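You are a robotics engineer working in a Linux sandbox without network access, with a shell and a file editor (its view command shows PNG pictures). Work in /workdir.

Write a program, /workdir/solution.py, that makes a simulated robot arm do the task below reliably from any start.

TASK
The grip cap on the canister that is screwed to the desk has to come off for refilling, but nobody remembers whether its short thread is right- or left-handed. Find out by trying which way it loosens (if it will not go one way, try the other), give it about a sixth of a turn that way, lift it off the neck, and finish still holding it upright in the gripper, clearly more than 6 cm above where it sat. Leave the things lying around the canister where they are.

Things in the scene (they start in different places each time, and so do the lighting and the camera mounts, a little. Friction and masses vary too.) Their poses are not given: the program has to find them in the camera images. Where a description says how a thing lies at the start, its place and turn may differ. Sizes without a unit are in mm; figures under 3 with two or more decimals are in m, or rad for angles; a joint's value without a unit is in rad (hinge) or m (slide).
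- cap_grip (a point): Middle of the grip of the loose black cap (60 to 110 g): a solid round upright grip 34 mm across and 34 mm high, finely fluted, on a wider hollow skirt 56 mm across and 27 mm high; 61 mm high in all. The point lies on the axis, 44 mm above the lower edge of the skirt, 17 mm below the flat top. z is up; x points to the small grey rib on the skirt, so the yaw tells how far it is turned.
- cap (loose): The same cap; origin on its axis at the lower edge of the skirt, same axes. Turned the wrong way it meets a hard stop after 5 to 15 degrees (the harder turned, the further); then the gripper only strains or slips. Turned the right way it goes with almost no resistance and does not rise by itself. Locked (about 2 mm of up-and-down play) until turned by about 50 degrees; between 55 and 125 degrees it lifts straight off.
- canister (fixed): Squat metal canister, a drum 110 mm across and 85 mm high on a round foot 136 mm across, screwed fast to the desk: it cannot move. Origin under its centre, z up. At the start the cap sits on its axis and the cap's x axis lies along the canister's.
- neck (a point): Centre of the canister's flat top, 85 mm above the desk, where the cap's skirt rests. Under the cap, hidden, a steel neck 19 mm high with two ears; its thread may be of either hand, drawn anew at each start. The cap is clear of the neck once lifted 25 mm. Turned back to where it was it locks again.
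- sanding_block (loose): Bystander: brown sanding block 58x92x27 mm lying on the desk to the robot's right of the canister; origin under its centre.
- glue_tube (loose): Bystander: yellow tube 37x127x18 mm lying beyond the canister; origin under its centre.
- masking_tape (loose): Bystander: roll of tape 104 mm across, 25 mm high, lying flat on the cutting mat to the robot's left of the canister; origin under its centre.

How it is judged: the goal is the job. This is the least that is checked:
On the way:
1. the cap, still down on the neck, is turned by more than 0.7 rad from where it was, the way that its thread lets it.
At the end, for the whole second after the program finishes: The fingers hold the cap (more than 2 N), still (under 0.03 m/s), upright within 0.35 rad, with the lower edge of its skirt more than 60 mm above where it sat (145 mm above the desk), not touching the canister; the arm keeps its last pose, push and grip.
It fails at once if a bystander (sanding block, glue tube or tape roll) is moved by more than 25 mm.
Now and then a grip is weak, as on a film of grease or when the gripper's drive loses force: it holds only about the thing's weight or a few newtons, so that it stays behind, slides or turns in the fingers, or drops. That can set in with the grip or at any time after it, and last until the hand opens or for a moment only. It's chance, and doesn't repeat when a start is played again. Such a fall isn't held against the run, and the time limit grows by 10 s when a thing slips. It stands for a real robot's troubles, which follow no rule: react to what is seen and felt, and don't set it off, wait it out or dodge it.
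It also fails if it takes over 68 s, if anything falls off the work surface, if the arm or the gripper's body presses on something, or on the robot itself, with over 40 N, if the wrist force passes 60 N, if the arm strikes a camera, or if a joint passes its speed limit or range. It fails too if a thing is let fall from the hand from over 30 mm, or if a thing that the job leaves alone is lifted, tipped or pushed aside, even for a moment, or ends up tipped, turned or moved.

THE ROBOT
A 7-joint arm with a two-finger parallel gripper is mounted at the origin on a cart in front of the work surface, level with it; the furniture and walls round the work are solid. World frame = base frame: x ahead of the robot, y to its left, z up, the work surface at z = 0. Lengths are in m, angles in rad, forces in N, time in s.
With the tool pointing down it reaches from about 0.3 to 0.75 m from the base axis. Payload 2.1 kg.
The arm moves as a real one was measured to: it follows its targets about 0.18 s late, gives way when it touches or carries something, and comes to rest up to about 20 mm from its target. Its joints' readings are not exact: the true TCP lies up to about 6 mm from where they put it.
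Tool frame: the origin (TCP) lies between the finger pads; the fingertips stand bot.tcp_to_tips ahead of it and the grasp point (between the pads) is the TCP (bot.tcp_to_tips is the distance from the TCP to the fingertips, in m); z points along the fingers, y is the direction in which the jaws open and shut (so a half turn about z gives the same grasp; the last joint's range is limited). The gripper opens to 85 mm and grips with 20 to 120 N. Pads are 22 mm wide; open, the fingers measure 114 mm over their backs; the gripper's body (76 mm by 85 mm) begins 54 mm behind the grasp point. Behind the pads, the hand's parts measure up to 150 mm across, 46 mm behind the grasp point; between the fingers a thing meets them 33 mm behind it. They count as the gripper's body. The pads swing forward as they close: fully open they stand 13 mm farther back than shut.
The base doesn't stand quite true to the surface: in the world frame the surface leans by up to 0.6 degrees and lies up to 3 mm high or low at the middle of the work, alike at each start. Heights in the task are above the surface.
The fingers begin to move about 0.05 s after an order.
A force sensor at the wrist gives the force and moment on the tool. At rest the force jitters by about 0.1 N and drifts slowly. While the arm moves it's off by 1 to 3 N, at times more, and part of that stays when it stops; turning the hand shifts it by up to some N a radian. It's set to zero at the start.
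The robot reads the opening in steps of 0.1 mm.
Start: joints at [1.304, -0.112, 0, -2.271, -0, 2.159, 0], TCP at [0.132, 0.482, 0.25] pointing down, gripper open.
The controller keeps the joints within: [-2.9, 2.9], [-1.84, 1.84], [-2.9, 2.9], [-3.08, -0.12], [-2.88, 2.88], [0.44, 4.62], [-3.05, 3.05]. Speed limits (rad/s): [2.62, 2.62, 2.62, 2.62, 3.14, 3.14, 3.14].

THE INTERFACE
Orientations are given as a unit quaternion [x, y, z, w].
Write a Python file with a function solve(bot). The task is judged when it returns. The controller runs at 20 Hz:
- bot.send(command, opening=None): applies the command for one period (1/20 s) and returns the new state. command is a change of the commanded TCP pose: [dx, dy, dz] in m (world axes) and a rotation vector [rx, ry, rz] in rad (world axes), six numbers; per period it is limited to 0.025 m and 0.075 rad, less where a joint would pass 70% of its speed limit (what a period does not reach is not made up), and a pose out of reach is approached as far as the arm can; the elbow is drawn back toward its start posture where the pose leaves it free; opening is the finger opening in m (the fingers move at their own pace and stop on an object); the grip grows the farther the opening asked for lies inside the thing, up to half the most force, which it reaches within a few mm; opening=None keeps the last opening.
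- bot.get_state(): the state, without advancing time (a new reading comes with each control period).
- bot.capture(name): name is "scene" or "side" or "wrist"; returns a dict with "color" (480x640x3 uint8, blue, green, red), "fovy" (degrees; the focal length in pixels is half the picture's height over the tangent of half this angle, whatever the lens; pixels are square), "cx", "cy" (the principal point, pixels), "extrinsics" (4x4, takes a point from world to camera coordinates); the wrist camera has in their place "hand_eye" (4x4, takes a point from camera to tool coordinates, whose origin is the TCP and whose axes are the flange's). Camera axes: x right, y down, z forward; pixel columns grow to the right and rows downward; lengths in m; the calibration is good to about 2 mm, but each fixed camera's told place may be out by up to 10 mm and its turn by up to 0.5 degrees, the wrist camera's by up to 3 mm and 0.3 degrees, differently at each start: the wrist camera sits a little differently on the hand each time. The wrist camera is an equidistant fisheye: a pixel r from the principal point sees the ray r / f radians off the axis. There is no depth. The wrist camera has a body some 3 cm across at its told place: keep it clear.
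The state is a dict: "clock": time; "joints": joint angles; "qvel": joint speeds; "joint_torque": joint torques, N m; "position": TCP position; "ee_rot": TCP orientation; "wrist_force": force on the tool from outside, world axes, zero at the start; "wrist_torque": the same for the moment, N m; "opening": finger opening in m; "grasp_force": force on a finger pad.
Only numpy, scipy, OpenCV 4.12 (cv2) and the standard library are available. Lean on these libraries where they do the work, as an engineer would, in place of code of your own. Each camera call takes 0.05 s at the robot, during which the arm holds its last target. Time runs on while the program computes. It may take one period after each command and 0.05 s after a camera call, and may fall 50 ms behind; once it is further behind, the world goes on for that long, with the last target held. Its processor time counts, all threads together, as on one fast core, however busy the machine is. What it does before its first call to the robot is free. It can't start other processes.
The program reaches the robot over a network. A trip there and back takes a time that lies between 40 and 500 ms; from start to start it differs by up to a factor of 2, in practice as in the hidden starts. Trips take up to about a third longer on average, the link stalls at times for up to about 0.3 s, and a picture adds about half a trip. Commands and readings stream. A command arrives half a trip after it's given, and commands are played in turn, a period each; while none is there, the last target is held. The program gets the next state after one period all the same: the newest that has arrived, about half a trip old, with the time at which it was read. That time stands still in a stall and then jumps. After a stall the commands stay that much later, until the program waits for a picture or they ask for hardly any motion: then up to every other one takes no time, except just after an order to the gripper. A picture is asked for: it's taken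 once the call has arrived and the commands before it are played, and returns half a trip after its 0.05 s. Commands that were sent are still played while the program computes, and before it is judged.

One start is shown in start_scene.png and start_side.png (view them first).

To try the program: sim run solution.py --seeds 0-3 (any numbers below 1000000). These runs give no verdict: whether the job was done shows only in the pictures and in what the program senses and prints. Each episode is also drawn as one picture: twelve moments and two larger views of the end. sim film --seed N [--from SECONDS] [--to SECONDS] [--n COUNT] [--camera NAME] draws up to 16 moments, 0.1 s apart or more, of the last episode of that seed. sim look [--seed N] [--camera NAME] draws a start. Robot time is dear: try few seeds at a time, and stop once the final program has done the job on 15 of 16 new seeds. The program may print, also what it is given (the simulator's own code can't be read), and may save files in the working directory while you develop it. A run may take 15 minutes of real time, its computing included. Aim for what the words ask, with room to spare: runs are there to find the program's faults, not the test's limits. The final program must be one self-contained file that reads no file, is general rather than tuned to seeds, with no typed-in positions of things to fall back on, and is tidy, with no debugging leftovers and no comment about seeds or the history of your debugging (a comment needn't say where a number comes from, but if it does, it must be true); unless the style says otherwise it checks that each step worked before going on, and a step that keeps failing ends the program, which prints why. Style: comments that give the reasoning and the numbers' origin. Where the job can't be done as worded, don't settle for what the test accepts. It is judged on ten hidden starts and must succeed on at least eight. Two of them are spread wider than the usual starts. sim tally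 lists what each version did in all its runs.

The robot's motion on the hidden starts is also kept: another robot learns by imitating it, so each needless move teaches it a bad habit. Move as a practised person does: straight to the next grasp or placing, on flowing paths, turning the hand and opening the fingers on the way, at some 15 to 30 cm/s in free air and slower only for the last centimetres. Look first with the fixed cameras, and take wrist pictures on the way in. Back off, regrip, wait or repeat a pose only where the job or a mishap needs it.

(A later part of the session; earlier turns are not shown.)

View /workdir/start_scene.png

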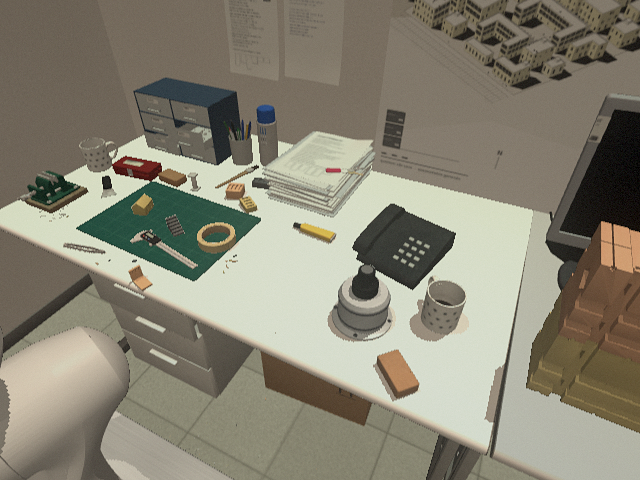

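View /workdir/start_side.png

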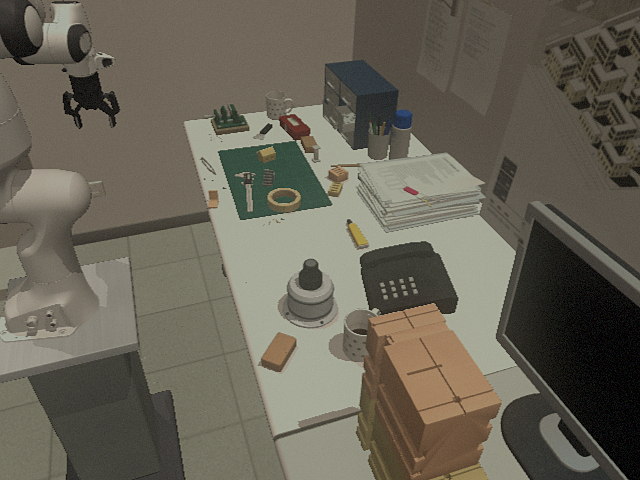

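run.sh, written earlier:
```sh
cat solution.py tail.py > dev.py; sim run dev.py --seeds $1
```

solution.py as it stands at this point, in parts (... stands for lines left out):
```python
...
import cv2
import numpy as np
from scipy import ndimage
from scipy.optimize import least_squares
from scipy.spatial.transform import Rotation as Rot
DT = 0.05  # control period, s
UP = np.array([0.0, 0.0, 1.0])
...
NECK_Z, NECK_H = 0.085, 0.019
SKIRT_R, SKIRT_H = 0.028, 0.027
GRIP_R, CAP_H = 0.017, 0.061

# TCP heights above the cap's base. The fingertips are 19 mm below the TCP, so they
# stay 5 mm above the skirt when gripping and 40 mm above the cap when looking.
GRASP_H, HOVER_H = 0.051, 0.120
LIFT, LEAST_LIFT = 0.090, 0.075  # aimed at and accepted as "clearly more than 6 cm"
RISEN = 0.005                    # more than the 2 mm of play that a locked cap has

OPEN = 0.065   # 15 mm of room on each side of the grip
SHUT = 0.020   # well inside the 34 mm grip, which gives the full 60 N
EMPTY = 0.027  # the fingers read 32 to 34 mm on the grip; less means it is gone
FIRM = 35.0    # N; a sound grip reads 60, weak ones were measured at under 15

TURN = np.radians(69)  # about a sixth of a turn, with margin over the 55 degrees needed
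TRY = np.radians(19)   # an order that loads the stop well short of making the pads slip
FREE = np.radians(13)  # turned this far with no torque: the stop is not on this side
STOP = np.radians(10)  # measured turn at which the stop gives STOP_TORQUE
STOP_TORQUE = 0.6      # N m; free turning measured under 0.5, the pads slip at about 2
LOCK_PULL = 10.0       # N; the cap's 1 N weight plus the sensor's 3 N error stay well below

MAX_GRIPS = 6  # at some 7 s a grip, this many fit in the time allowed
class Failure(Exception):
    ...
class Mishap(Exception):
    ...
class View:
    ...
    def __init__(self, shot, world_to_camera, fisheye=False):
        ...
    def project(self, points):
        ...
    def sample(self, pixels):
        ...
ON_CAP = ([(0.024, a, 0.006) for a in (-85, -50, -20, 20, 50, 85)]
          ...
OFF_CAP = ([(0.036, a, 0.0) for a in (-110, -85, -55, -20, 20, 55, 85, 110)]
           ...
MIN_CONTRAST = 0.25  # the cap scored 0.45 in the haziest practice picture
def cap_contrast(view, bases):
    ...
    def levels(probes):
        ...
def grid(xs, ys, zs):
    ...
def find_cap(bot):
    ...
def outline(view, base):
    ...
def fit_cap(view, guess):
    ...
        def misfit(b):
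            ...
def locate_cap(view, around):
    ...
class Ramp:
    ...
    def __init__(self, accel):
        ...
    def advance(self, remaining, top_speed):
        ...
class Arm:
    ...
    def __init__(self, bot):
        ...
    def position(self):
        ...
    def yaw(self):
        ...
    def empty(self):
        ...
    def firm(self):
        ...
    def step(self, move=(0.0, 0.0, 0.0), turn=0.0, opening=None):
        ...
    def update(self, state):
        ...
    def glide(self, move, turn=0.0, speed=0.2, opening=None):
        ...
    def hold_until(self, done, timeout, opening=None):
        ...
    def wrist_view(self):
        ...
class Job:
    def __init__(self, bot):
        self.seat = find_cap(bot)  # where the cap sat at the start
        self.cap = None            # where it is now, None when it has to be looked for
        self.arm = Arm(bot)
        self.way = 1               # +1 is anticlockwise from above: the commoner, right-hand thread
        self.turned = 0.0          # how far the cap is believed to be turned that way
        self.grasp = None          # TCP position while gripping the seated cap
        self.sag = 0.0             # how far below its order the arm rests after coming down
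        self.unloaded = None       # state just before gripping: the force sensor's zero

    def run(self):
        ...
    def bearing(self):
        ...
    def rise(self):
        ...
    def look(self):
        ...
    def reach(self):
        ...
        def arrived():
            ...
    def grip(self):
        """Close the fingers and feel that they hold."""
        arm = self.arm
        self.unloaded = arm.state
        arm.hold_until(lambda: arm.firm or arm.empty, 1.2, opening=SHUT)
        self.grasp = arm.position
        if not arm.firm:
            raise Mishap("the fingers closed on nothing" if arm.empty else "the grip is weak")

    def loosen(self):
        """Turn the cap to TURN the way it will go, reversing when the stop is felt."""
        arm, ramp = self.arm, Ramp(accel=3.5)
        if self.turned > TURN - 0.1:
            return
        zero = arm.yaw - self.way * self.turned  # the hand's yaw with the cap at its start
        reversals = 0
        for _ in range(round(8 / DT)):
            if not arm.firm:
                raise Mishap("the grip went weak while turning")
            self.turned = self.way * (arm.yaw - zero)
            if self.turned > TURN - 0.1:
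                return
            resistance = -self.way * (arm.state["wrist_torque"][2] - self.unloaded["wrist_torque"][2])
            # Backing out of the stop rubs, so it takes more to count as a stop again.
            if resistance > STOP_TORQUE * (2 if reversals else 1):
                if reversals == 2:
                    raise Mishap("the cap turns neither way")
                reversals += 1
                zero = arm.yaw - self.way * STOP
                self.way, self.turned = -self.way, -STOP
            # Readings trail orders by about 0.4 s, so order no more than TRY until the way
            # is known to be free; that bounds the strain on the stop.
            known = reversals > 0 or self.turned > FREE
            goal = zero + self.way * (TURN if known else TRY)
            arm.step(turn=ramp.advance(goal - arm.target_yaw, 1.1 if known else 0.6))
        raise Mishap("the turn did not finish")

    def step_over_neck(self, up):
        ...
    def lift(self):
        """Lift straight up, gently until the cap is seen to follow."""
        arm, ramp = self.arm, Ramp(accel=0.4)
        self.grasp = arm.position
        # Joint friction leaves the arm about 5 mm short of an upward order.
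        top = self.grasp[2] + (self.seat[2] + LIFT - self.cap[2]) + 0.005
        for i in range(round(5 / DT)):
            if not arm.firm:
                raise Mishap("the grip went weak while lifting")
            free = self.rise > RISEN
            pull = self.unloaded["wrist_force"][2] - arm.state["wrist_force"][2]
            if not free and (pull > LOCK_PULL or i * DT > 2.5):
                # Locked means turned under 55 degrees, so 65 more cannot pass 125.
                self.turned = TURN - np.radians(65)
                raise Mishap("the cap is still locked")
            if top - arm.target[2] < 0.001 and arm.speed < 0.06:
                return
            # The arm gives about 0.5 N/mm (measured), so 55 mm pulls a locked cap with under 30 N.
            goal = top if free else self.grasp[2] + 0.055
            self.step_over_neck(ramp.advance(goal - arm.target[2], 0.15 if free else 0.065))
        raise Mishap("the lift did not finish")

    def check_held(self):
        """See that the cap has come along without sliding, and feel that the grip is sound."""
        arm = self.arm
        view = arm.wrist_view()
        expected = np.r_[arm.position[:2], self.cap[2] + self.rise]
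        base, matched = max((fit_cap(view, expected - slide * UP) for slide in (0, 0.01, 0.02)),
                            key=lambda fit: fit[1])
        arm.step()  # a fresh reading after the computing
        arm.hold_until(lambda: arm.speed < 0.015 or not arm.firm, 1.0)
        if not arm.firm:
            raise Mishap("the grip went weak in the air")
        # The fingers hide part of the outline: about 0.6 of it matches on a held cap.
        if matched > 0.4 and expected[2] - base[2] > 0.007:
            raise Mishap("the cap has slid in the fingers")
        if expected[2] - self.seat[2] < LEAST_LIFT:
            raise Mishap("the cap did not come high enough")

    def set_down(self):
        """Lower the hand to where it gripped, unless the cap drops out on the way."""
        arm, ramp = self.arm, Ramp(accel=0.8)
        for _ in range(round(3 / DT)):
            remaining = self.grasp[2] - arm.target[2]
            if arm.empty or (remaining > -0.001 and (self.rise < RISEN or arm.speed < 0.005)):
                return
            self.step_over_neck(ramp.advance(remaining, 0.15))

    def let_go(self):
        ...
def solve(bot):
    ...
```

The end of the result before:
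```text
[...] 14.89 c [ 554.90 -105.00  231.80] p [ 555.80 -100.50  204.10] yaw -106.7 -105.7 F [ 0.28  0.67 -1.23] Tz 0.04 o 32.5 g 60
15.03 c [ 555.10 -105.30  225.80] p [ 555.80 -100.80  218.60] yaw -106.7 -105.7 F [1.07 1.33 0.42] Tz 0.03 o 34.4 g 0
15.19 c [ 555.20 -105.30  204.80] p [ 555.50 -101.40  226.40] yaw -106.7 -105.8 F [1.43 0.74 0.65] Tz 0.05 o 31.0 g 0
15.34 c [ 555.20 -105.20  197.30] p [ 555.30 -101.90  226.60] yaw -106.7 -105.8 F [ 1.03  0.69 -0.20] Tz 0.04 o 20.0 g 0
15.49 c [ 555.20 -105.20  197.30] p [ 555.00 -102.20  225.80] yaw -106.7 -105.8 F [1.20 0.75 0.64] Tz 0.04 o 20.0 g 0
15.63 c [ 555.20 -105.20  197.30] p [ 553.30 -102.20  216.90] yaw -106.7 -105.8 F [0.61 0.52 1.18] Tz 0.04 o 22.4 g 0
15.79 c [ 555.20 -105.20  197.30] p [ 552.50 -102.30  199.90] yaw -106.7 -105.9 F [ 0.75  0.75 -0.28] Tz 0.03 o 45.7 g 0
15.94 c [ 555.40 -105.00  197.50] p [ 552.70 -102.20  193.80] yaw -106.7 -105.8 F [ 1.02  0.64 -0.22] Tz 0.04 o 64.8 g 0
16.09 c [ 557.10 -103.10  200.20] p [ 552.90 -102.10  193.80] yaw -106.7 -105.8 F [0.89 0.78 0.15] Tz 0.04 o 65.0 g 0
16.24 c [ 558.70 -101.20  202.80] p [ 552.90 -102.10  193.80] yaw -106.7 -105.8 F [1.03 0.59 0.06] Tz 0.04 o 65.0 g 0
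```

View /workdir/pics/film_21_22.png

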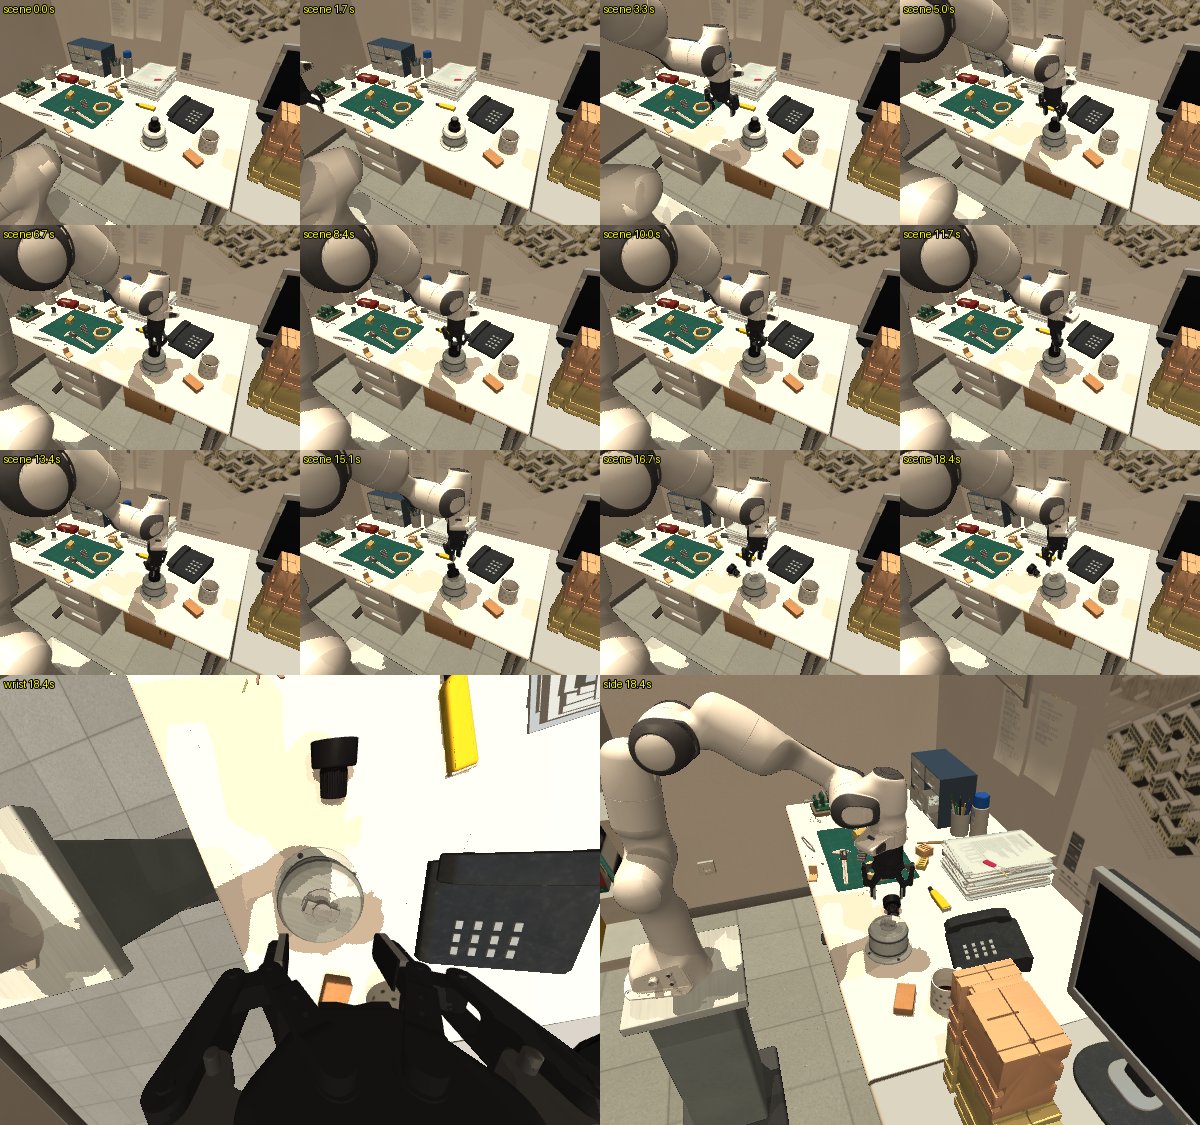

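```bash
cd /workdir; python3 - <<'E'
s=open('solution.py').read()
def rep(a,b):
    global s
    assert s.count(a)==1,a
    s=s.replace(a,b)
def between(a,b,new):
    global s
    i=s.index(a); j=s.index(b,i); s=s[:i]+new+s[j:]
rep("0.090, 0.075","0.090, 0.078")
rep('''        self.turned = 0.0 ''','''        self.sure = False          # whether trying has shown that to be the way
        self.turned = 0.0 ''')
rep('''        arm.hold_until(lambda: arm.firm or arm.empty, 1.2, opening=SHUT)
''','''        arm.hold_until(lambda: arm.state["opening"] < 2 * GRIP_R + 0.001, 1.5, opening=SHUT)
        arm.hold_until(lambda: arm.firm or arm.empty, 0.5)  # the force builds in 0.1 s; the link may stall
''')
between("            known = reversals",'        raise Mishap("the turn did','''            self.sure = self.sure or reversals > 0 or self.turned > FREE
            goal = zero + self.way * (TURN if self.sure else TRY)
            arm.step(turn=ramp.advance(goal - arm.target_yaw, 1.1 if self.sure else 0.6))
''')
rep('''        if self.turned > TURN - 0.1:
            return
        zero''','''        enough = TURN - 0.1  # the lagging hand finishes the last 6 degrees as the lift starts
        zero''')
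rep("            if self.turned > TURN - 0.1:","            if self.turned > enough:")
rep("self.turned = TURN - np.radians(65)","self.turned, self.sure = TURN - np.radians(65), False")
rep('''            if top - arm.target[2] < 0.001 and arm.speed < 0.06:
                return
''','''            if free and top - arm.target[2] < 0.001:
                height = self.cap[2] + self.rise - self.seat[2]
                if height > LEAST_LIFT:
                    return
                if arm.speed < 0.005:
                    top += LIFT - height
''')
rep('''        if expected[2] - self.seat[2] < LEAST_LIFT:
            raise Mishap("the cap did not come high enough")
''','')
rep('''            if arm.empty or (remaining > -0.001 and (self.rise < RISEN or arm.speed < 0.005)):
''','''            # The cap may also come to rest on top of the neck, holding the hand up.
            down = self.rise < RISEN or (self.rise < NECK_H + RISEN and arm.speed < 0.005)
            if arm.empty or (down and remaining > -0.001):
''')
open('solution.py','w').write(s)
E
sed -n '/^class Ramp/,$p' solution.py; sh run.sh 100-107
```

```text
class Ramp:
    """Speed- and acceleration-limited travel along one axis towards a goal that may change."""

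    def __init__(self, accel):
        self.accel, self.speed = accel, 0.0

    def advance(self, remaining, top_speed):
        """This period's step."""
        braking = np.sqrt(1.5 * self.accel * abs(remaining))  # brakes at 3/4 of the limit
        wanted = np.sign(remaining) * min(top_speed, braking, abs(remaining) / DT)
        self.speed += np.clip(wanted - self.speed, -self.accel * DT, self.accel * DT)
        return self.speed * DT


class Arm:
    """The arm with its tool pointing down; keeps the ordered pose beside the measured one."""

    def __init__(self, bot):
        self.bot = bot
        self.state = bot.get_state()
        self.speed = 0.0  # of the TCP, measured
        self.target = self.position.copy()
        self.target_rot = Rot.from_quat(self.state["ee_rot"])
        self.target_yaw = self.target_rot.as_euler("xyz")[2]

    @property
    def position(self):
        return self.state["position"]

    @property
    def yaw(self):
        return self.target_yaw + (Rot.from_quat(self.state["ee_rot"]) * self.target_rot.inv()).as_rotvec()[2]

    @property
    def empty(self):
        return self.state["opening"] < EMPTY

    @property
    def firm(self):
        return self.state["grasp_force"] > FIRM and not self.empty

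    def step(self, move=(0.0, 0.0, 0.0), turn=0.0, opening=None):
        self.target = self.target + move
        self.target_yaw += turn
        rot = Rot.from_euler("xz", [np.pi, self.target_yaw])
        self.update(self.bot.send(np.r_[move, (rot * self.target_rot.inv()).as_rotvec()], opening))
        self.target_rot = rot

    def update(self, state):
        elapsed = state["clock"] - self.state["clock"]
        if elapsed > 0:  # the same reading repeats while the link stalls
            self.speed = np.linalg.norm(state["position"] - self.position) / elapsed
        self.state = state

    def glide(self, move, turn=0.0, speed=0.2, opening=None):
        """Straight, eased move at a mean `speed`; the peak is 1.5 times that."""
        duration = max(np.linalg.norm(move) / speed, abs(turn) / 0.9, 0.4)  # 0.9 rad/s: inside the step limit
        u = np.linspace(0, 1, int(np.ceil(duration / DT)) + 1)
        for share in np.diff(u * u * (3 - 2 * u)):
            self.step(move * share, turn * share, opening)

    def hold_until(self, done, timeout, opening=None):
        """Hold the pose until done() is true; False if it timed out."""
        for _ in range(round(timeout / DT)):
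            if done():
                return True
            self.step(opening=opening)
        return done()

    def wrist_view(self):
        # Picture and pose are not read at the same instant, so the arm must have all but stopped.
        self.hold_until(lambda: self.speed < 0.06, 1.5)
        shot = self.bot.capture("wrist")
        self.update(self.bot.get_state())
        tool = np.eye(4)
        tool[:3, :3] = Rot.from_quat(self.state["ee_rot"]).as_matrix()
        tool[:3, 3] = self.position
        return View(shot, np.linalg.inv(tool @ shot["hand_eye"]), fisheye=True)


# ---------------------------------------------------------------------------- the job

class Job:
    def __init__(self, bot):
        self.seat = find_cap(bot)  # where the cap sat at the start
        self.cap = None            # where it is now, None when it has to be looked for
        self.arm = Arm(bot)
        self.way = 1               # +1 is anticlockwise from above: the commoner, right-hand thread
        self.sure = False          # whether trying has shown that to be the way
        self.turned = 0.0          # how far the cap is believed to be turned that way
        self.grasp = None          # TCP position while gripping the seated cap
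        self.sag = 0.0             # how far below its order the arm rests after coming down
        self.unloaded = None       # state just before gripping: the force sensor's zero

    def run(self):
        arm = self.arm
        # Turning the hand with the base keeps the last joint mid-range, ready for either thread.
        arm.glide(self.seat + HOVER_H * UP - arm.target, self.bearing - arm.target_yaw)
        self.look()
        self.seat, self.sag = self.cap, arm.target[2] - arm.position[2]
        for _ in range(MAX_GRIPS):
            try:
                self.reach()
                self.grip()
                self.loosen()
                self.lift()
                self.check_held()
                return
            except Mishap as mishap:
                print(f"{arm.state['clock']:.1f} s: {mishap}")
                self.let_go()
        raise Failure(f"the cap was not got off in {MAX_GRIPS} grips")

    @property
    def bearing(self):
        return np.arctan2(self.seat[1], self.seat[0])

    @property
    def rise(self):
        return self.arm.position[2] - self.grasp[2]

    def look(self):
        """Find the cap from above; a cap that has just fallen gets a few pictures to settle."""
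        for _ in range(3):
            self.cap = locate_cap(self.arm.wrist_view(), self.seat)
            if self.cap is not None:
                return
        raise Failure("the wrist camera does not show the cap upright on the canister")

    def reach(self):
        """Bring the open fingers round the grip."""
        arm, goal = self.arm, self.cap + GRASP_H * UP

        def arrived():
            return np.linalg.norm(goal - arm.position) < 0.005 and abs(arm.yaw - arm.target_yaw) < 0.06

        # Within 1.3 rad of mid-range the last joint has room for a whole try either way.
        unwind = np.clip(arm.target_yaw, self.bearing - 1.3, self.bearing + 1.3) - arm.target_yaw
        for attempt in range(4):
            if arrived() and not unwind:
                return
            # Moving by the measured error carries over the offset at which the arm rests.
            # In height that offset depends on whether it last rose or sank.
            move = goal - arm.position
            if attempt == 0:
                move[2] = goal[2] + self.sag - arm.target[2]
            arm.glide(move, unwind, speed=0.09, opening=OPEN)
            unwind = 0.0
            arm.hold_until(lambda: arrived() or arm.speed < 0.002, 1.2)
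        if not arrived():
            raise Failure("the hand does not get to the cap")

    def grip(self):
        """Close the fingers and feel that they hold."""
        arm = self.arm
        self.unloaded = arm.state
        arm.hold_until(lambda: arm.state["opening"] < 2 * GRIP_R + 0.001, 1.5, opening=SHUT)
        arm.hold_until(lambda: arm.firm or arm.empty, 0.5)  # the force builds in 0.1 s; the link may stall
        self.grasp = arm.position
        if not arm.firm:
            raise Mishap("the fingers closed on nothing" if arm.empty else "the grip is weak")

    def loosen(self):
        """Turn the cap to TURN the way it will go, reversing when the stop is felt."""
        arm, ramp = self.arm, Ramp(accel=3.5)
        enough = TURN - 0.1  # the lagging hand finishes the last 6 degrees as the lift starts
        zero = arm.yaw - self.way * self.turned  # the hand's yaw with the cap at its start
        reversals = 0
        for _ in range(round(8 / DT)):
            if not arm.firm:
                raise Mishap("the grip went weak while turning")
            self.turned = self.way * (arm.yaw - zero)
            if self.turned > enough:
                return
            resistance = -self.way * (arm.state["wrist_torque"][2] - self.unloaded["wrist_torque"][2])
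            # Backing out of the stop rubs, so it takes more to count as a stop again.
            if resistance > STOP_TORQUE * (2 if reversals else 1):
                if reversals == 2:
                    raise Mishap("the cap turns neither way")
                reversals += 1
                zero = arm.yaw - self.way * STOP
                self.way, self.turned = -self.way, -STOP
            # Readings trail orders by about 0.4 s, so order no more than TRY until the way
            # is known to be free; that bounds the strain on the stop.
            self.sure = self.sure or reversals > 0 or self.turned > FREE
            goal = zero + self.way * (TURN if self.sure else TRY)
            arm.step(turn=ramp.advance(goal - arm.target_yaw, 1.1 if self.sure else 0.6))
        raise Mishap("the turn did not finish")

    def step_over_neck(self, up):
        """Move up or down by `up` while steering the hand to stay over the neck.

        That takes the side load off the neck, and a cap that slips out drops straight
        back. The gains (1.5 on the error, eased in over 1/3 s) are low enough for the lag.
        """
        arm = self.arm
        aim = self.grasp + 1.5 * (self.grasp - arm.position)
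        arm.step(np.r_[0.15 * (aim - arm.target)[:2], up])

    def lift(self):
        """Lift straight up, gently until the cap is seen to follow."""
        arm, ramp = self.arm, Ramp(accel=0.4)
        self.grasp = arm.position
        # Joint friction leaves the arm about 5 mm short of an upward order.
        top = self.grasp[2] + (self.seat[2] + LIFT - self.cap[2]) + 0.005
        for i in range(round(5 / DT)):
            if not arm.firm:
                raise Mishap("the grip went weak while lifting")
            free = self.rise > RISEN
            pull = self.unloaded["wrist_force"][2] - arm.state["wrist_force"][2]
            if not free and (pull > LOCK_PULL or i * DT > 2.5):
                # Locked means turned under 55 degrees, so 65 more cannot pass 125.
                self.turned, self.sure = TURN - np.radians(65), False
                raise Mishap("the cap is still locked")
            if free and top - arm.target[2] < 0.001:
                height = self.cap[2] + self.rise - self.seat[2]
                if height > LEAST_LIFT:
                    return
                if arm.speed < 0.005:
                    top += LIFT - height
            # The arm gives about 0.5 N/mm (measured), so 55 mm pulls a locked cap with under 30 N.
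            goal = top if free else self.grasp[2] + 0.055
            self.step_over_neck(ramp.advance(goal - arm.target[2], 0.15 if free else 0.065))
        raise Mishap("the lift did not finish")

    def check_held(self):
        """See that the cap has come along without sliding, and feel that the grip is sound."""
        arm = self.arm
        view = arm.wrist_view()
        expected = np.r_[arm.position[:2], self.cap[2] + self.rise]
        base, matched = max((fit_cap(view, expected - slide * UP) for slide in (0, 0.01, 0.02)),
                            key=lambda fit: fit[1])
        arm.step()  # a fresh reading after the computing
        arm.hold_until(lambda: arm.speed < 0.015 or not arm.firm, 1.0)
        if not arm.firm:
            raise Mishap("the grip went weak in the air")
        # The fingers hide part of the outline: about 0.6 of it matches on a held cap.
        if matched > 0.4 and expected[2] - base[2] > 0.007:
            raise Mishap("the cap has slid in the fingers")

    def set_down(self):
        """Lower the hand to where it gripped, unless the cap drops out on the way."""
        arm, ramp = self.arm, Ramp(accel=0.8)
        for _ in range(round(3 / DT)):
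            remaining = self.grasp[2] - arm.target[2]
            # The cap may also come to rest on top of the neck, holding the hand up.
            down = self.rise < RISEN or (self.rise < NECK_H + RISEN and arm.speed < 0.005)
            if arm.empty or (down and remaining > -0.001):
                return
            self.step_over_neck(ramp.advance(remaining, 0.15))

    def let_go(self):
        """Release the cap without dropping it, and find it again if it may have moved."""
        arm = self.arm
        moved = self.rise > RISEN
        if arm.target[2] - self.grasp[2] > 0.015:
            self.set_down()
        moved = moved or arm.empty
        if not arm.hold_until(lambda: arm.state["opening"] > OPEN - 0.01, 1.5, opening=OPEN):
            raise Failure("the fingers do not open")
        if moved:
            arm.glide(self.seat + HOVER_H * UP - arm.target, speed=0.12)
            self.look()


def solve(bot):
    try:
        job = Job(bot)
        job.run()
        print(f"Done: the cap had a {'right' if job.way > 0 else 'left'}-hand thread and is held up.")
    except Failure as failure:
        print(f"Stopped: {failure}.")
seed 100: ran (11.01 s, 0.17 s of it while the program computed)
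  peaks (forces smoothed over 0.04 s; joint_speed as a share of its limit): {'wrist_N': 8.09, 'joint_speed': 0.35}
  printed:
    Done: the cap had a right-hand thread and is held up.
    LOG 458517693
seed 101: ran (11.54 s, 0.14 s of it while the program computed)
  peaks (forces smoothed over 0.04 s; joint_speed as a share of its limit): {'wrist_N': 6.89, 'joint_speed': 0.34}
  printed:
    Done: the cap had a right-hand thread and is held up.
    LOG 458197807
seed 102: ran (11.32 s, 0.11 s of it while the program computed)
  peaks (forces smoothed over 0.04 s; joint_speed as a share of its limit): {'wrist_N': 12.56, 'joint_speed': 0.35}
  printed:
    Done: the cap had a right-hand thread and is held up.
    LOG 457953624
seed 103: ran (13.12 s, 0.12 s of it while the program computed)
  peaks (forces smoothed over 0.04 s; joint_speed as a share of its limit): {'wrist_N': 8.11, 'joint_speed': 0.35}
  printed:
    Done: the cap had a left-hand thread and is held up.
    LOG 457773484
seed 104: ran (12.37 s, 0.19 s of it while the program computed)
  peaks (forces smoothed over 0.04 s; joint_speed as a share of its limit): {'wrist_N': 6.74, 'joint_speed': 0.34}
  printed:
    Done: the cap had a left-hand thread and is held up.
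    LOG 498471513
seed 105: ran (10.54 s, 0.08 s of it while the program computed)
  peaks (forces smoothed over 0.04 s; joint_speed as a share of its limit): {'wrist_N': 6.88, 'joint_speed': 0.33}
  printed:
    Done: the cap had a right-hand thread and is held up.
    LOG 499096688
seed 106: ran (10.97 s, 0.13 s of it while the program computed)
  peaks (forces smoothed over 0.04 s; joint_speed as a share of its limit): {'wrist_N': 6.03, 'joint_speed': 0.34}
  printed:
    Done: the cap had a right-hand thread and is held up.
    LOG 502749930
seed 107: ran (11.71 s, 0.2 s of it while the program computed)
  peaks (forces smoothed over 0.04 s; joint_speed as a share of its limit): {'wrist_N': 11.67, 'joint_speed': 0.35}
  printed:
    Done: the cap had a left-hand thread and is held up.
    LOG 504945970
seed 100 drawn, picture: /workdir/pics/film_29_100.png
seed 101 drawn, picture: /workdir/pics/film_29_101.png
seed 102 drawn, picture: /workdir/pics/film_29_102.png
seed 103 drawn, picture: /workdir/pics/film_29_103.png
seed 104 drawn, picture: /workdir/pics/film_29_104.png
seed 105 drawn, picture: /workdir/pics/film_29_105.png
seed 106 drawn, picture: /workdir/pics/film_29_106.png
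seed 107 drawn, picture: /workdir/pics/film_29_107.png
8 run
```

```bash
cd /workdir; python3 - <<'E'
s=open('solution.py').read()
def rep(a,b):
    global s
    assert s.count(a)==1,a
    s=s.replace(a,b)
rep("if not free and (pull > LOCK_PULL or i * DT > 2.5):","if pull > LOCK_PULL or (not free and i * DT > 2.5):")
rep("# an order that loads the stop well short of making the pads slip","# an order that loads the stop clearly, short of making the pads slip")
rep("# where it is now, None when it has to be looked for","# where the wrist camera last saw it resting")
rep("""        # Joint friction leaves the arm about 5 mm short of an upward order.
""","""        # Joint friction leaves the arm 5 mm or more short of an upward order.
""")
rep("""        expected = np.r_[arm""","""        # Start the fit at several depths, as the cap can slide some 25 mm and still be held.
        expected = np.r_[arm""")
open('solution.py','w').write(s)
E
cat > fault_silent.py <<'E'
_st=Arm.step; _f=[0]
def _step(self,move=(0.,0.,0.),turn=0.,opening=None):
    if _f[0]==0 and opening==SHUT: _f[0]=1
    if _f[0]==1:
        opening=0.0344
        if self.position[2]>0.168: _f[0]=2; opening=SHUT
    _st(self,move,turn,opening)
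    if _f[0]>=1 and _f[0]<12 and 0.027<self.state['opening']<0.035: self.state=dict(self.state,grasp_force=60.)
    if _f[0]>=2: _f[0]+=1
Arm.step=_step
E
cat solution.py fault_silent.py tail.py > dev.py; sim run dev.py --seeds 103
cat > summ.py <<'E'
import pickle,sys,numpy as np,cv2
from scipy.spatial.transform import Rotation as Rot
ims=[]
for t in sys.argv[1:]:
    log,shots=pickle.load(open(f'd/r_{t}.pkl','rb')); S=[l[2] for l in log]
    g=[s for s in S if s['grasp_force']>50]; y=lambda s:np.degrees(Rot.from_quat(s['ee_rot']).as_euler('xyz')[2])
    print(t,'turn %.1f rise %.1f peakTz %.2f force %.0f'%(y(S[-1])-y(g[0]),1e3*(S[-1]['position'][2]-g[0]['position'][2]),max(abs(s['wrist_torque'][2]) for s in S),S[-1]['grasp_force']),[round(s[2]['clock'],1) for s in shots],round(g[0]['clock'],1))
E
python3 summ.py 458517693 458197807 457953624 457773484 498471513 499096688 502749930 504945970
python3 -c "
import cv2,numpy as np
r=[cv2.imread(f'pics/film_29_{s}.png')[675:1125,600:1000] for s in range(100,108)]
cv2.imwrite('m.png',np.vstack([np.hstack(r[:4]),np.hstack(r[4:])]))"
```

View /workdir/m.png

```text
seed 103: ran (22.82 s, 0.15 s of it while the program computed)
  peaks (forces smoothed over 0.04 s; joint_speed as a share of its limit): {'wrist_N': 18.0, 'joint_speed': 0.34}
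  printed:
    10.9 s: the grip went weak while lifting
    14.4 s: the cap is still locked
    Done: the cap had a left-hand thread and is held up.
    LOG 605295051
seed 103 drawn, picture: /workdir/pics/film_30_103.png
1 run
458517693 turn 67.9 rise 88.5 peakTz 0.09 force 60 [0.2, 0.4, 4.2, 9.5] 5.8
458197807 turn 67.8 rise 87.7 peakTz 0.05 force 60 [0.1, 0.3, 4.5, 10.1] 6.0
457953624 turn 67.9 rise 88.3 peakTz 0.08 force 60 [0.2, 0.4, 3.9, 9.8] 5.6
457773484 turn -67.7 rise 88.6 peakTz 1.52 force 60 [0.1, 0.3, 4.8, 11.7] 6.6
498471513 turn -67.8 rise 89.2 peakTz 1.44 force 60 [0.2, 0.5, 4.6, 10.9] 6.4
499096688 turn 68.0 rise 88.3 peakTz 0.08 force 60 [0.1, 0.3, 4.1, 9.1] 5.4
502749930 turn 67.9 rise 88.8 peakTz 0.04 force 60 [0.1, 0.3, 4.5, 9.5] 5.9
504945970 turn -67.6 rise 88.6 peakTz 1.59 force 60 [0.2, 0.4, 4.5, 10.2] 5.9
```

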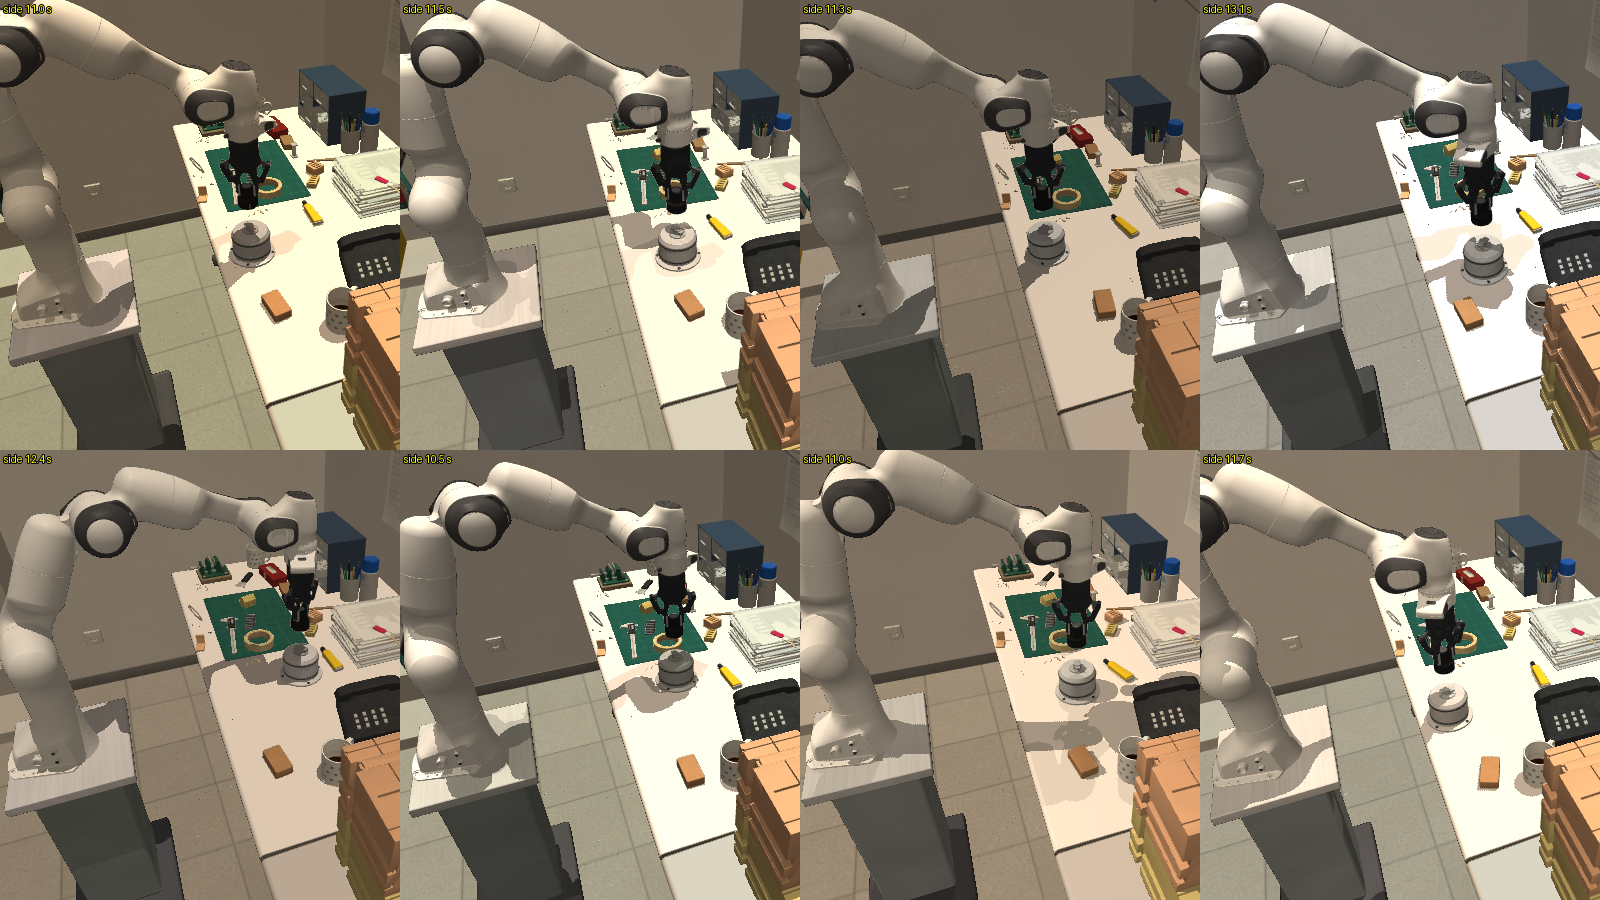

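```bash
cd /workdir; sim run solution.py --seeds 0,200-214 | grep -v drawn; python3 -c "
import cv2,numpy as np,glob,os
r=[cv2.resize(cv2.imread(max(glob.glob(f'pics/film_*_{s}.png'),key=os.path.getmtime))[675:1125,700:1100],None,fx=1,fy=1)[60:400] for s in [0]+list(range(200,215))]
cv2.imwrite('m.png',np.vstack([np.hstack(r[i:i+4]) for i in range(0,16,4)]))"
```

View /workdir/m.png

```text
seed 0: ran (12.02 s, 0.08 s of it while the program computed)
  peaks (forces smoothed over 0.04 s; joint_speed as a share of its limit): {'wrist_N': 7.48, 'joint_speed': 0.35}
  printed:
    Done: the cap had a left-hand thread and is held up.
seed 200: ran (10.94 s, 0.17 s of it while the program computed)
  peaks (forces smoothed over 0.04 s; joint_speed as a share of its limit): {'wrist_N': 6.73, 'joint_speed': 0.34}
  printed:
    Done: the cap had a right-hand thread and is held up.
seed 201: ran (12.33 s, 0.07 s of it while the program computed)
  peaks (forces smoothed over 0.04 s; joint_speed as a share of its limit): {'wrist_N': 6.61, 'joint_speed': 0.33}
  printed:
    Done: the cap had a right-hand thread and is held up.
seed 202: ran (10.65 s)
  peaks (forces smoothed over 0.04 s; joint_speed as a share of its limit): {'wrist_N': 6.61, 'joint_speed': 0.33}
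  printed:
    Done: the cap had a right-hand thread and is held up.
seed 203: ran (14.54 s, 0.07 s of it while the program computed)
  peaks (forces smoothed over 0.04 s; joint_speed as a share of its limit): {'wrist_N': 6.43, 'joint_speed': 0.34}
  printed:
    Done: the cap had a left-hand thread and is held up.
seed 204: ran (11.59 s)
  peaks (forces smoothed over 0.04 s; joint_speed as a share of its limit): {'wrist_N': 6.59, 'joint_speed': 0.34}
  printed:
    Done: the cap had a right-hand thread and is held up.
seed 205: ran (11.97 s)
  peaks (forces smoothed over 0.04 s; joint_speed as a share of its limit): {'wrist_N': 3.73, 'joint_speed': 0.34}
  printed:
    Done: the cap had a right-hand thread and is held up.
seed 206: ran (11.69 s, 0.08 s of it while the program computed)
  peaks (forces smoothed over 0.04 s; joint_speed as a share of its limit): {'wrist_N': 5.46, 'joint_speed': 0.33}
  printed:
    Done: the cap had a right-hand thread and is held up.
seed 207: ran (12.8 s)
  peaks (forces smoothed over 0.04 s; joint_speed as a share of its limit): {'wrist_N': 4.66, 'joint_speed': 0.35}
  printed:
    6.2 s: the grip went weak while turning
    Done: the cap had a left-hand thread and is held up.
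seed 208: ran (12.16 s)
  peaks (forces smoothed over 0.04 s; joint_speed as a share of its limit): {'wrist_N': 5.26, 'joint_speed': 0.34}
  printed:
    Done: the cap had a left-hand thread and is held up.
seed 209: ran (12.36 s, 0.1 s of it while the program computed)
  peaks (forces smoothed over 0.04 s; joint_speed as a share of its limit): {'wrist_N': 6.33, 'joint_speed': 0.34}
  printed:
    Done: the cap had a right-hand thread and is held up.
seed 210: ran (11.92 s, 0.23 s of it while the program computed)
  peaks (forces smoothed over 0.04 s; joint_speed as a share of its limit): {'wrist_N': 10.67, 'joint_speed': 0.35}
  printed:
    Done: the cap had a left-hand thread and is held up.
seed 211: ran (13.15 s, 0.06 s of it while the program computed)
  peaks (forces smoothed over 0.04 s; joint_speed as a share of its limit): {'wrist_N': 5.12, 'joint_speed': 0.34}
  printed:
    Done: the cap had a left-hand thread and is held up.
seed 212: ran (11.29 s, 0.06 s of it while the program computed)
  peaks (forces smoothed over 0.04 s; joint_speed as a share of its limit): {'wrist_N': 10.46, 'joint_speed': 0.35}
  printed:
    Done: the cap had a left-hand thread and is held up.
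seed 213: ran (11.1 s)
  peaks (forces smoothed over 0.04 s; joint_speed as a share of its limit): {'wrist_N': 7.03, 'joint_speed': 0.34}
  printed:
    Done: the cap had a right-hand thread and is held up.
seed 214: ran (11.1 s, 0.07 s of it while the program computed)
  peaks (forces smoothed over 0.04 s; joint_speed as a share of its limit): {'wrist_N': 7.95, 'joint_speed': 0.34}
  printed:
    Done: the cap had a right-hand thread and is held up.
16 run
```

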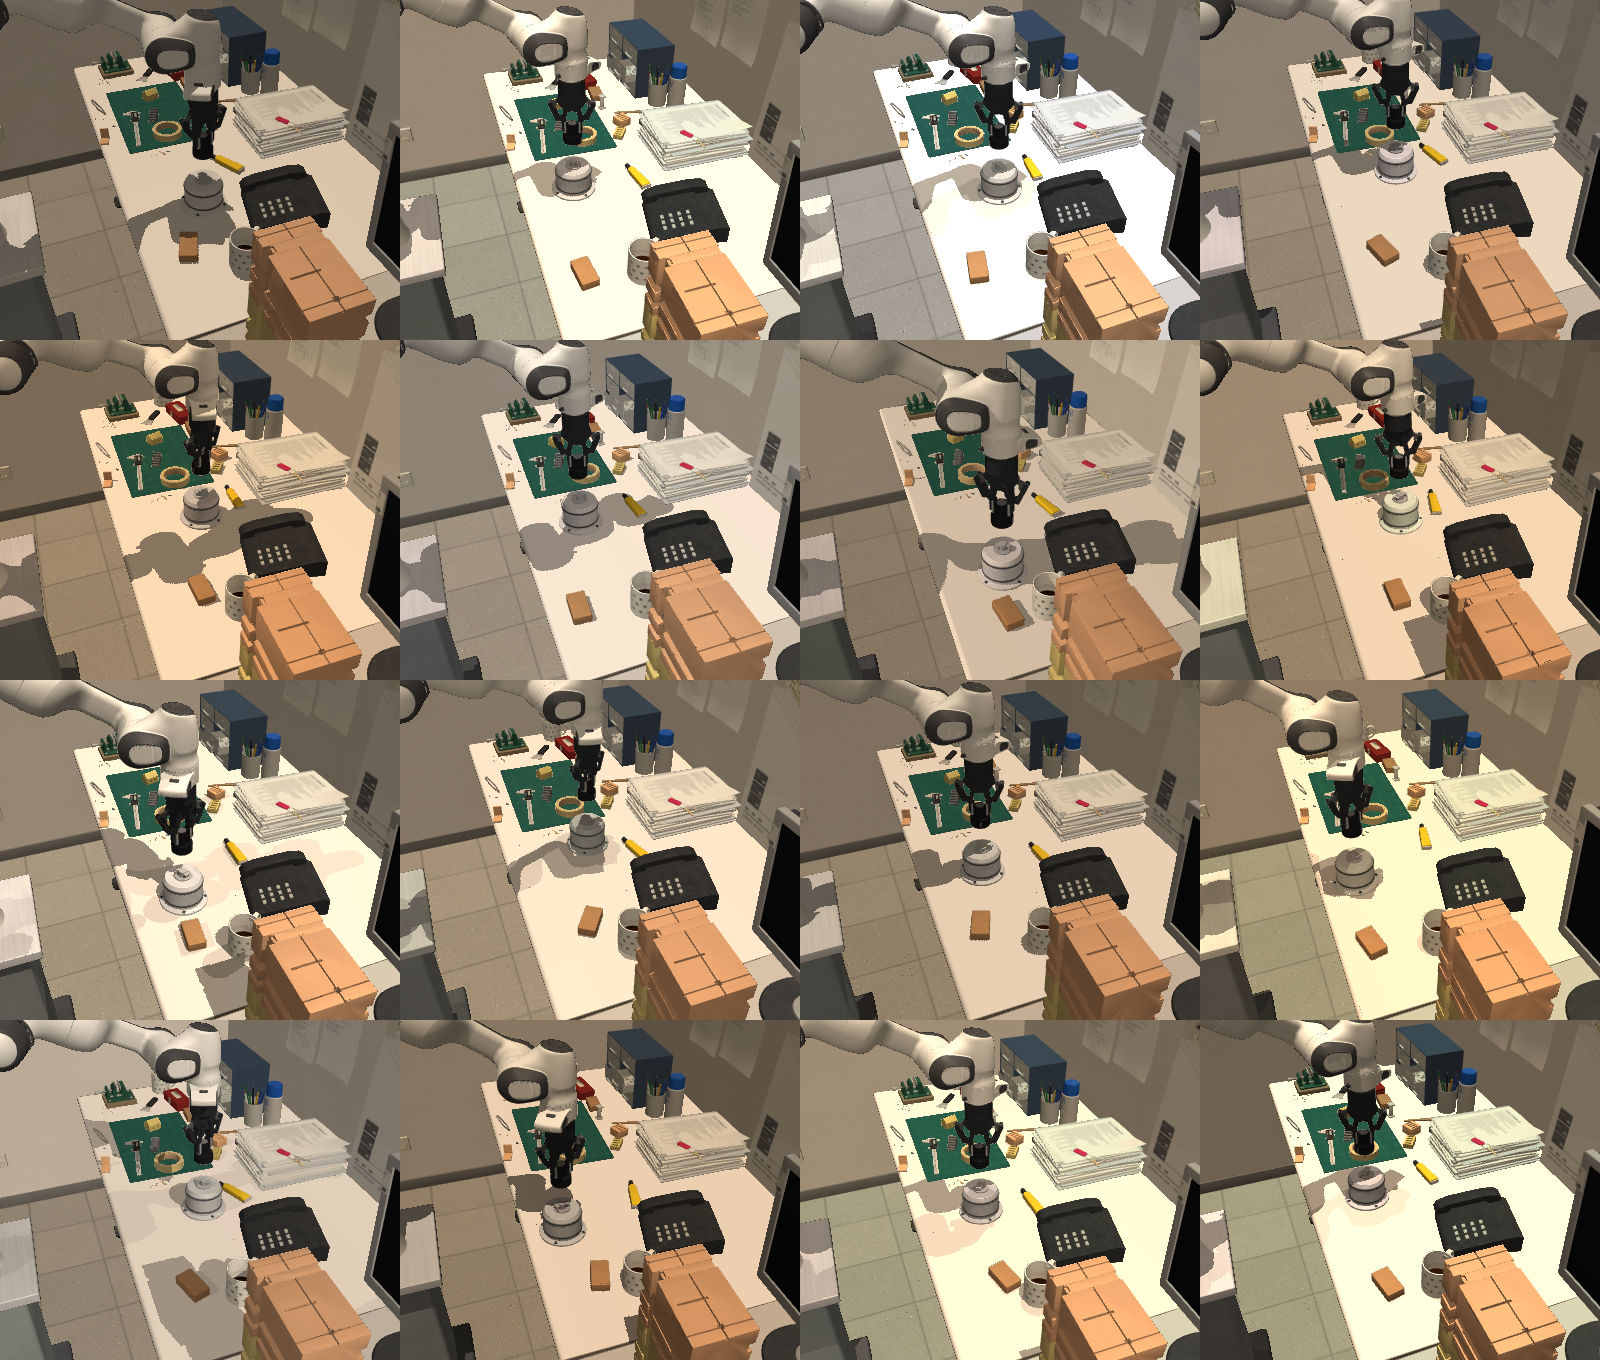

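```bash
cd /workdir; sed -n 1,50p solution.py; grep -n "print\|seed\|open(" solution.py; sim tally; mkdir -p dev && mv dev.py probe.py vis.py t?.py tail.py show.py summ.py fault_*.py run.sh m.png L d dev/; ls
```

```text
"""Take a short-threaded cap of unknown hand off a fixed canister and hold it up.

The fixed cameras find the cap to a centimetre or two and one wrist picture from
just above it refines that. The hand grips the cap from above, tries it
anticlockwise, goes the other way if the wrist torque shows the stop, and lifts.
Pad force and finger opening are watched throughout: when the grip fails, the cap
is set down and gripped afresh, and the job goes on from where it had got to.

A cap's position ("base") is the point on its axis at the skirt's lower edge.
"""
import cv2
import numpy as np
from scipy import ndimage
from scipy.optimize import least_squares
from scipy.spatial.transform import Rotation as Rot

DT = 0.05  # control period, s
UP = np.array([0.0, 0.0, 1.0])

# Sizes from the task description, m.
NECK_Z, NECK_H = 0.085, 0.019
SKIRT_R, SKIRT_H = 0.028, 0.027
GRIP_R, CAP_H = 0.017, 0.061

# TCP heights above the cap's base. The fingertips are 19 mm below the TCP, so they
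# stay 5 mm above the skirt when gripping and 40 mm above the cap when looking.
GRASP_H, HOVER_H = 0.051, 0.120
LIFT, LEAST_LIFT = 0.090, 0.078  # aimed at and accepted as "clearly more than 6 cm"
RISEN = 0.005                    # more than the 2 mm of play that a locked cap has

OPEN = 0.065   # 15 mm of room on each side of the grip
SHUT = 0.020   # well inside the 34 mm grip, which gives the full 60 N
EMPTY = 0.027  # the fingers read 32 to 34 mm on the grip; less means it is gone
FIRM = 35.0    # N; a sound grip reads 60, weak ones were measured at under 15

TURN = np.radians(69)  # about a sixth of a turn, with margin over the 55 degrees needed
TRY = np.radians(19)   # an order that loads the stop clearly, short of making the pads slip
FREE = np.radians(13)  # turned this far with no torque: the stop is not on this side
STOP = np.radians(10)  # measured turn at which the stop gives STOP_TORQUE
STOP_TORQUE = 0.6      # N m; free turning measured under 0.5, the pads slip at about 2
LOCK_PULL = 10.0       # N; the cap's 1 N weight plus the sensor's 3 N error stay well below

MAX_GRIPS = 6  # at some 7 s a grip, this many fit in the time allowed


class Failure(Exception):
    """The job cannot go on."""


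class Mishap(Exception):
291:                print(f"{arm.state['clock']:.1f} s: {mishap}")
452:        print(f"Done: the cap had a {'right' if job.way > 0 else 'left'}-hand thread and is held up.")
454:        print(f"Stopped: {failure}.")
version 1, probe.py: 2 runs, on seeds 1-2; peak wrist force 0 N, highest fall 0 mm, largest shift of a thing to be left alone 0 mm
version 2, probe.py: 2 runs, on seeds 10-11; peak wrist force 1 N, highest fall 0 mm, largest shift of a thing to be left alone 0 mm
version 3, dev.py: 3 runs, on seeds 12-14; peak wrist force 10 N, highest fall 0 mm, largest shift of a thing to be left alone 0 mm
version 4, dev.py: 6 runs, on seeds 12-17; peak wrist force 8 N, highest fall 0 mm, largest shift of a thing to be left alone 0 mm
version 5, dev.py: 1 runs, on seeds 18; peak wrist force 24 N, highest fall 0 mm, largest shift of a thing to be left alone 0 mm
version 6, dev.py: 3 runs, on seeds 19-21; peak wrist force 12 N, highest fall 46 mm, largest shift of a thing to be left alone 10 mm
version 7, dev.py: 4 runs, on seeds 20,22-24; peak wrist force 11 N, highest fall 53 mm, largest shift of a thing to be left alone 0 mm
version 8, dev.py: 8 runs, on seeds 100-107; peak wrist force 13 N, highest fall 0 mm, largest shift of a thing to be left alone 0 mm
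version 9, dev.py: 1 runs, on seeds 103; peak wrist force 18 N, highest fall 0 mm, largest shift of a thing to be left alone 0 mm
version 10, solution.py as it stands: 16 runs, on seeds 0,200-214; peak wrist force 11 N, highest fall 0 mm, largest shift of a thing to be left alone 0 mm
dev
pics
solution.py
start_scene.png
start_side.png
```

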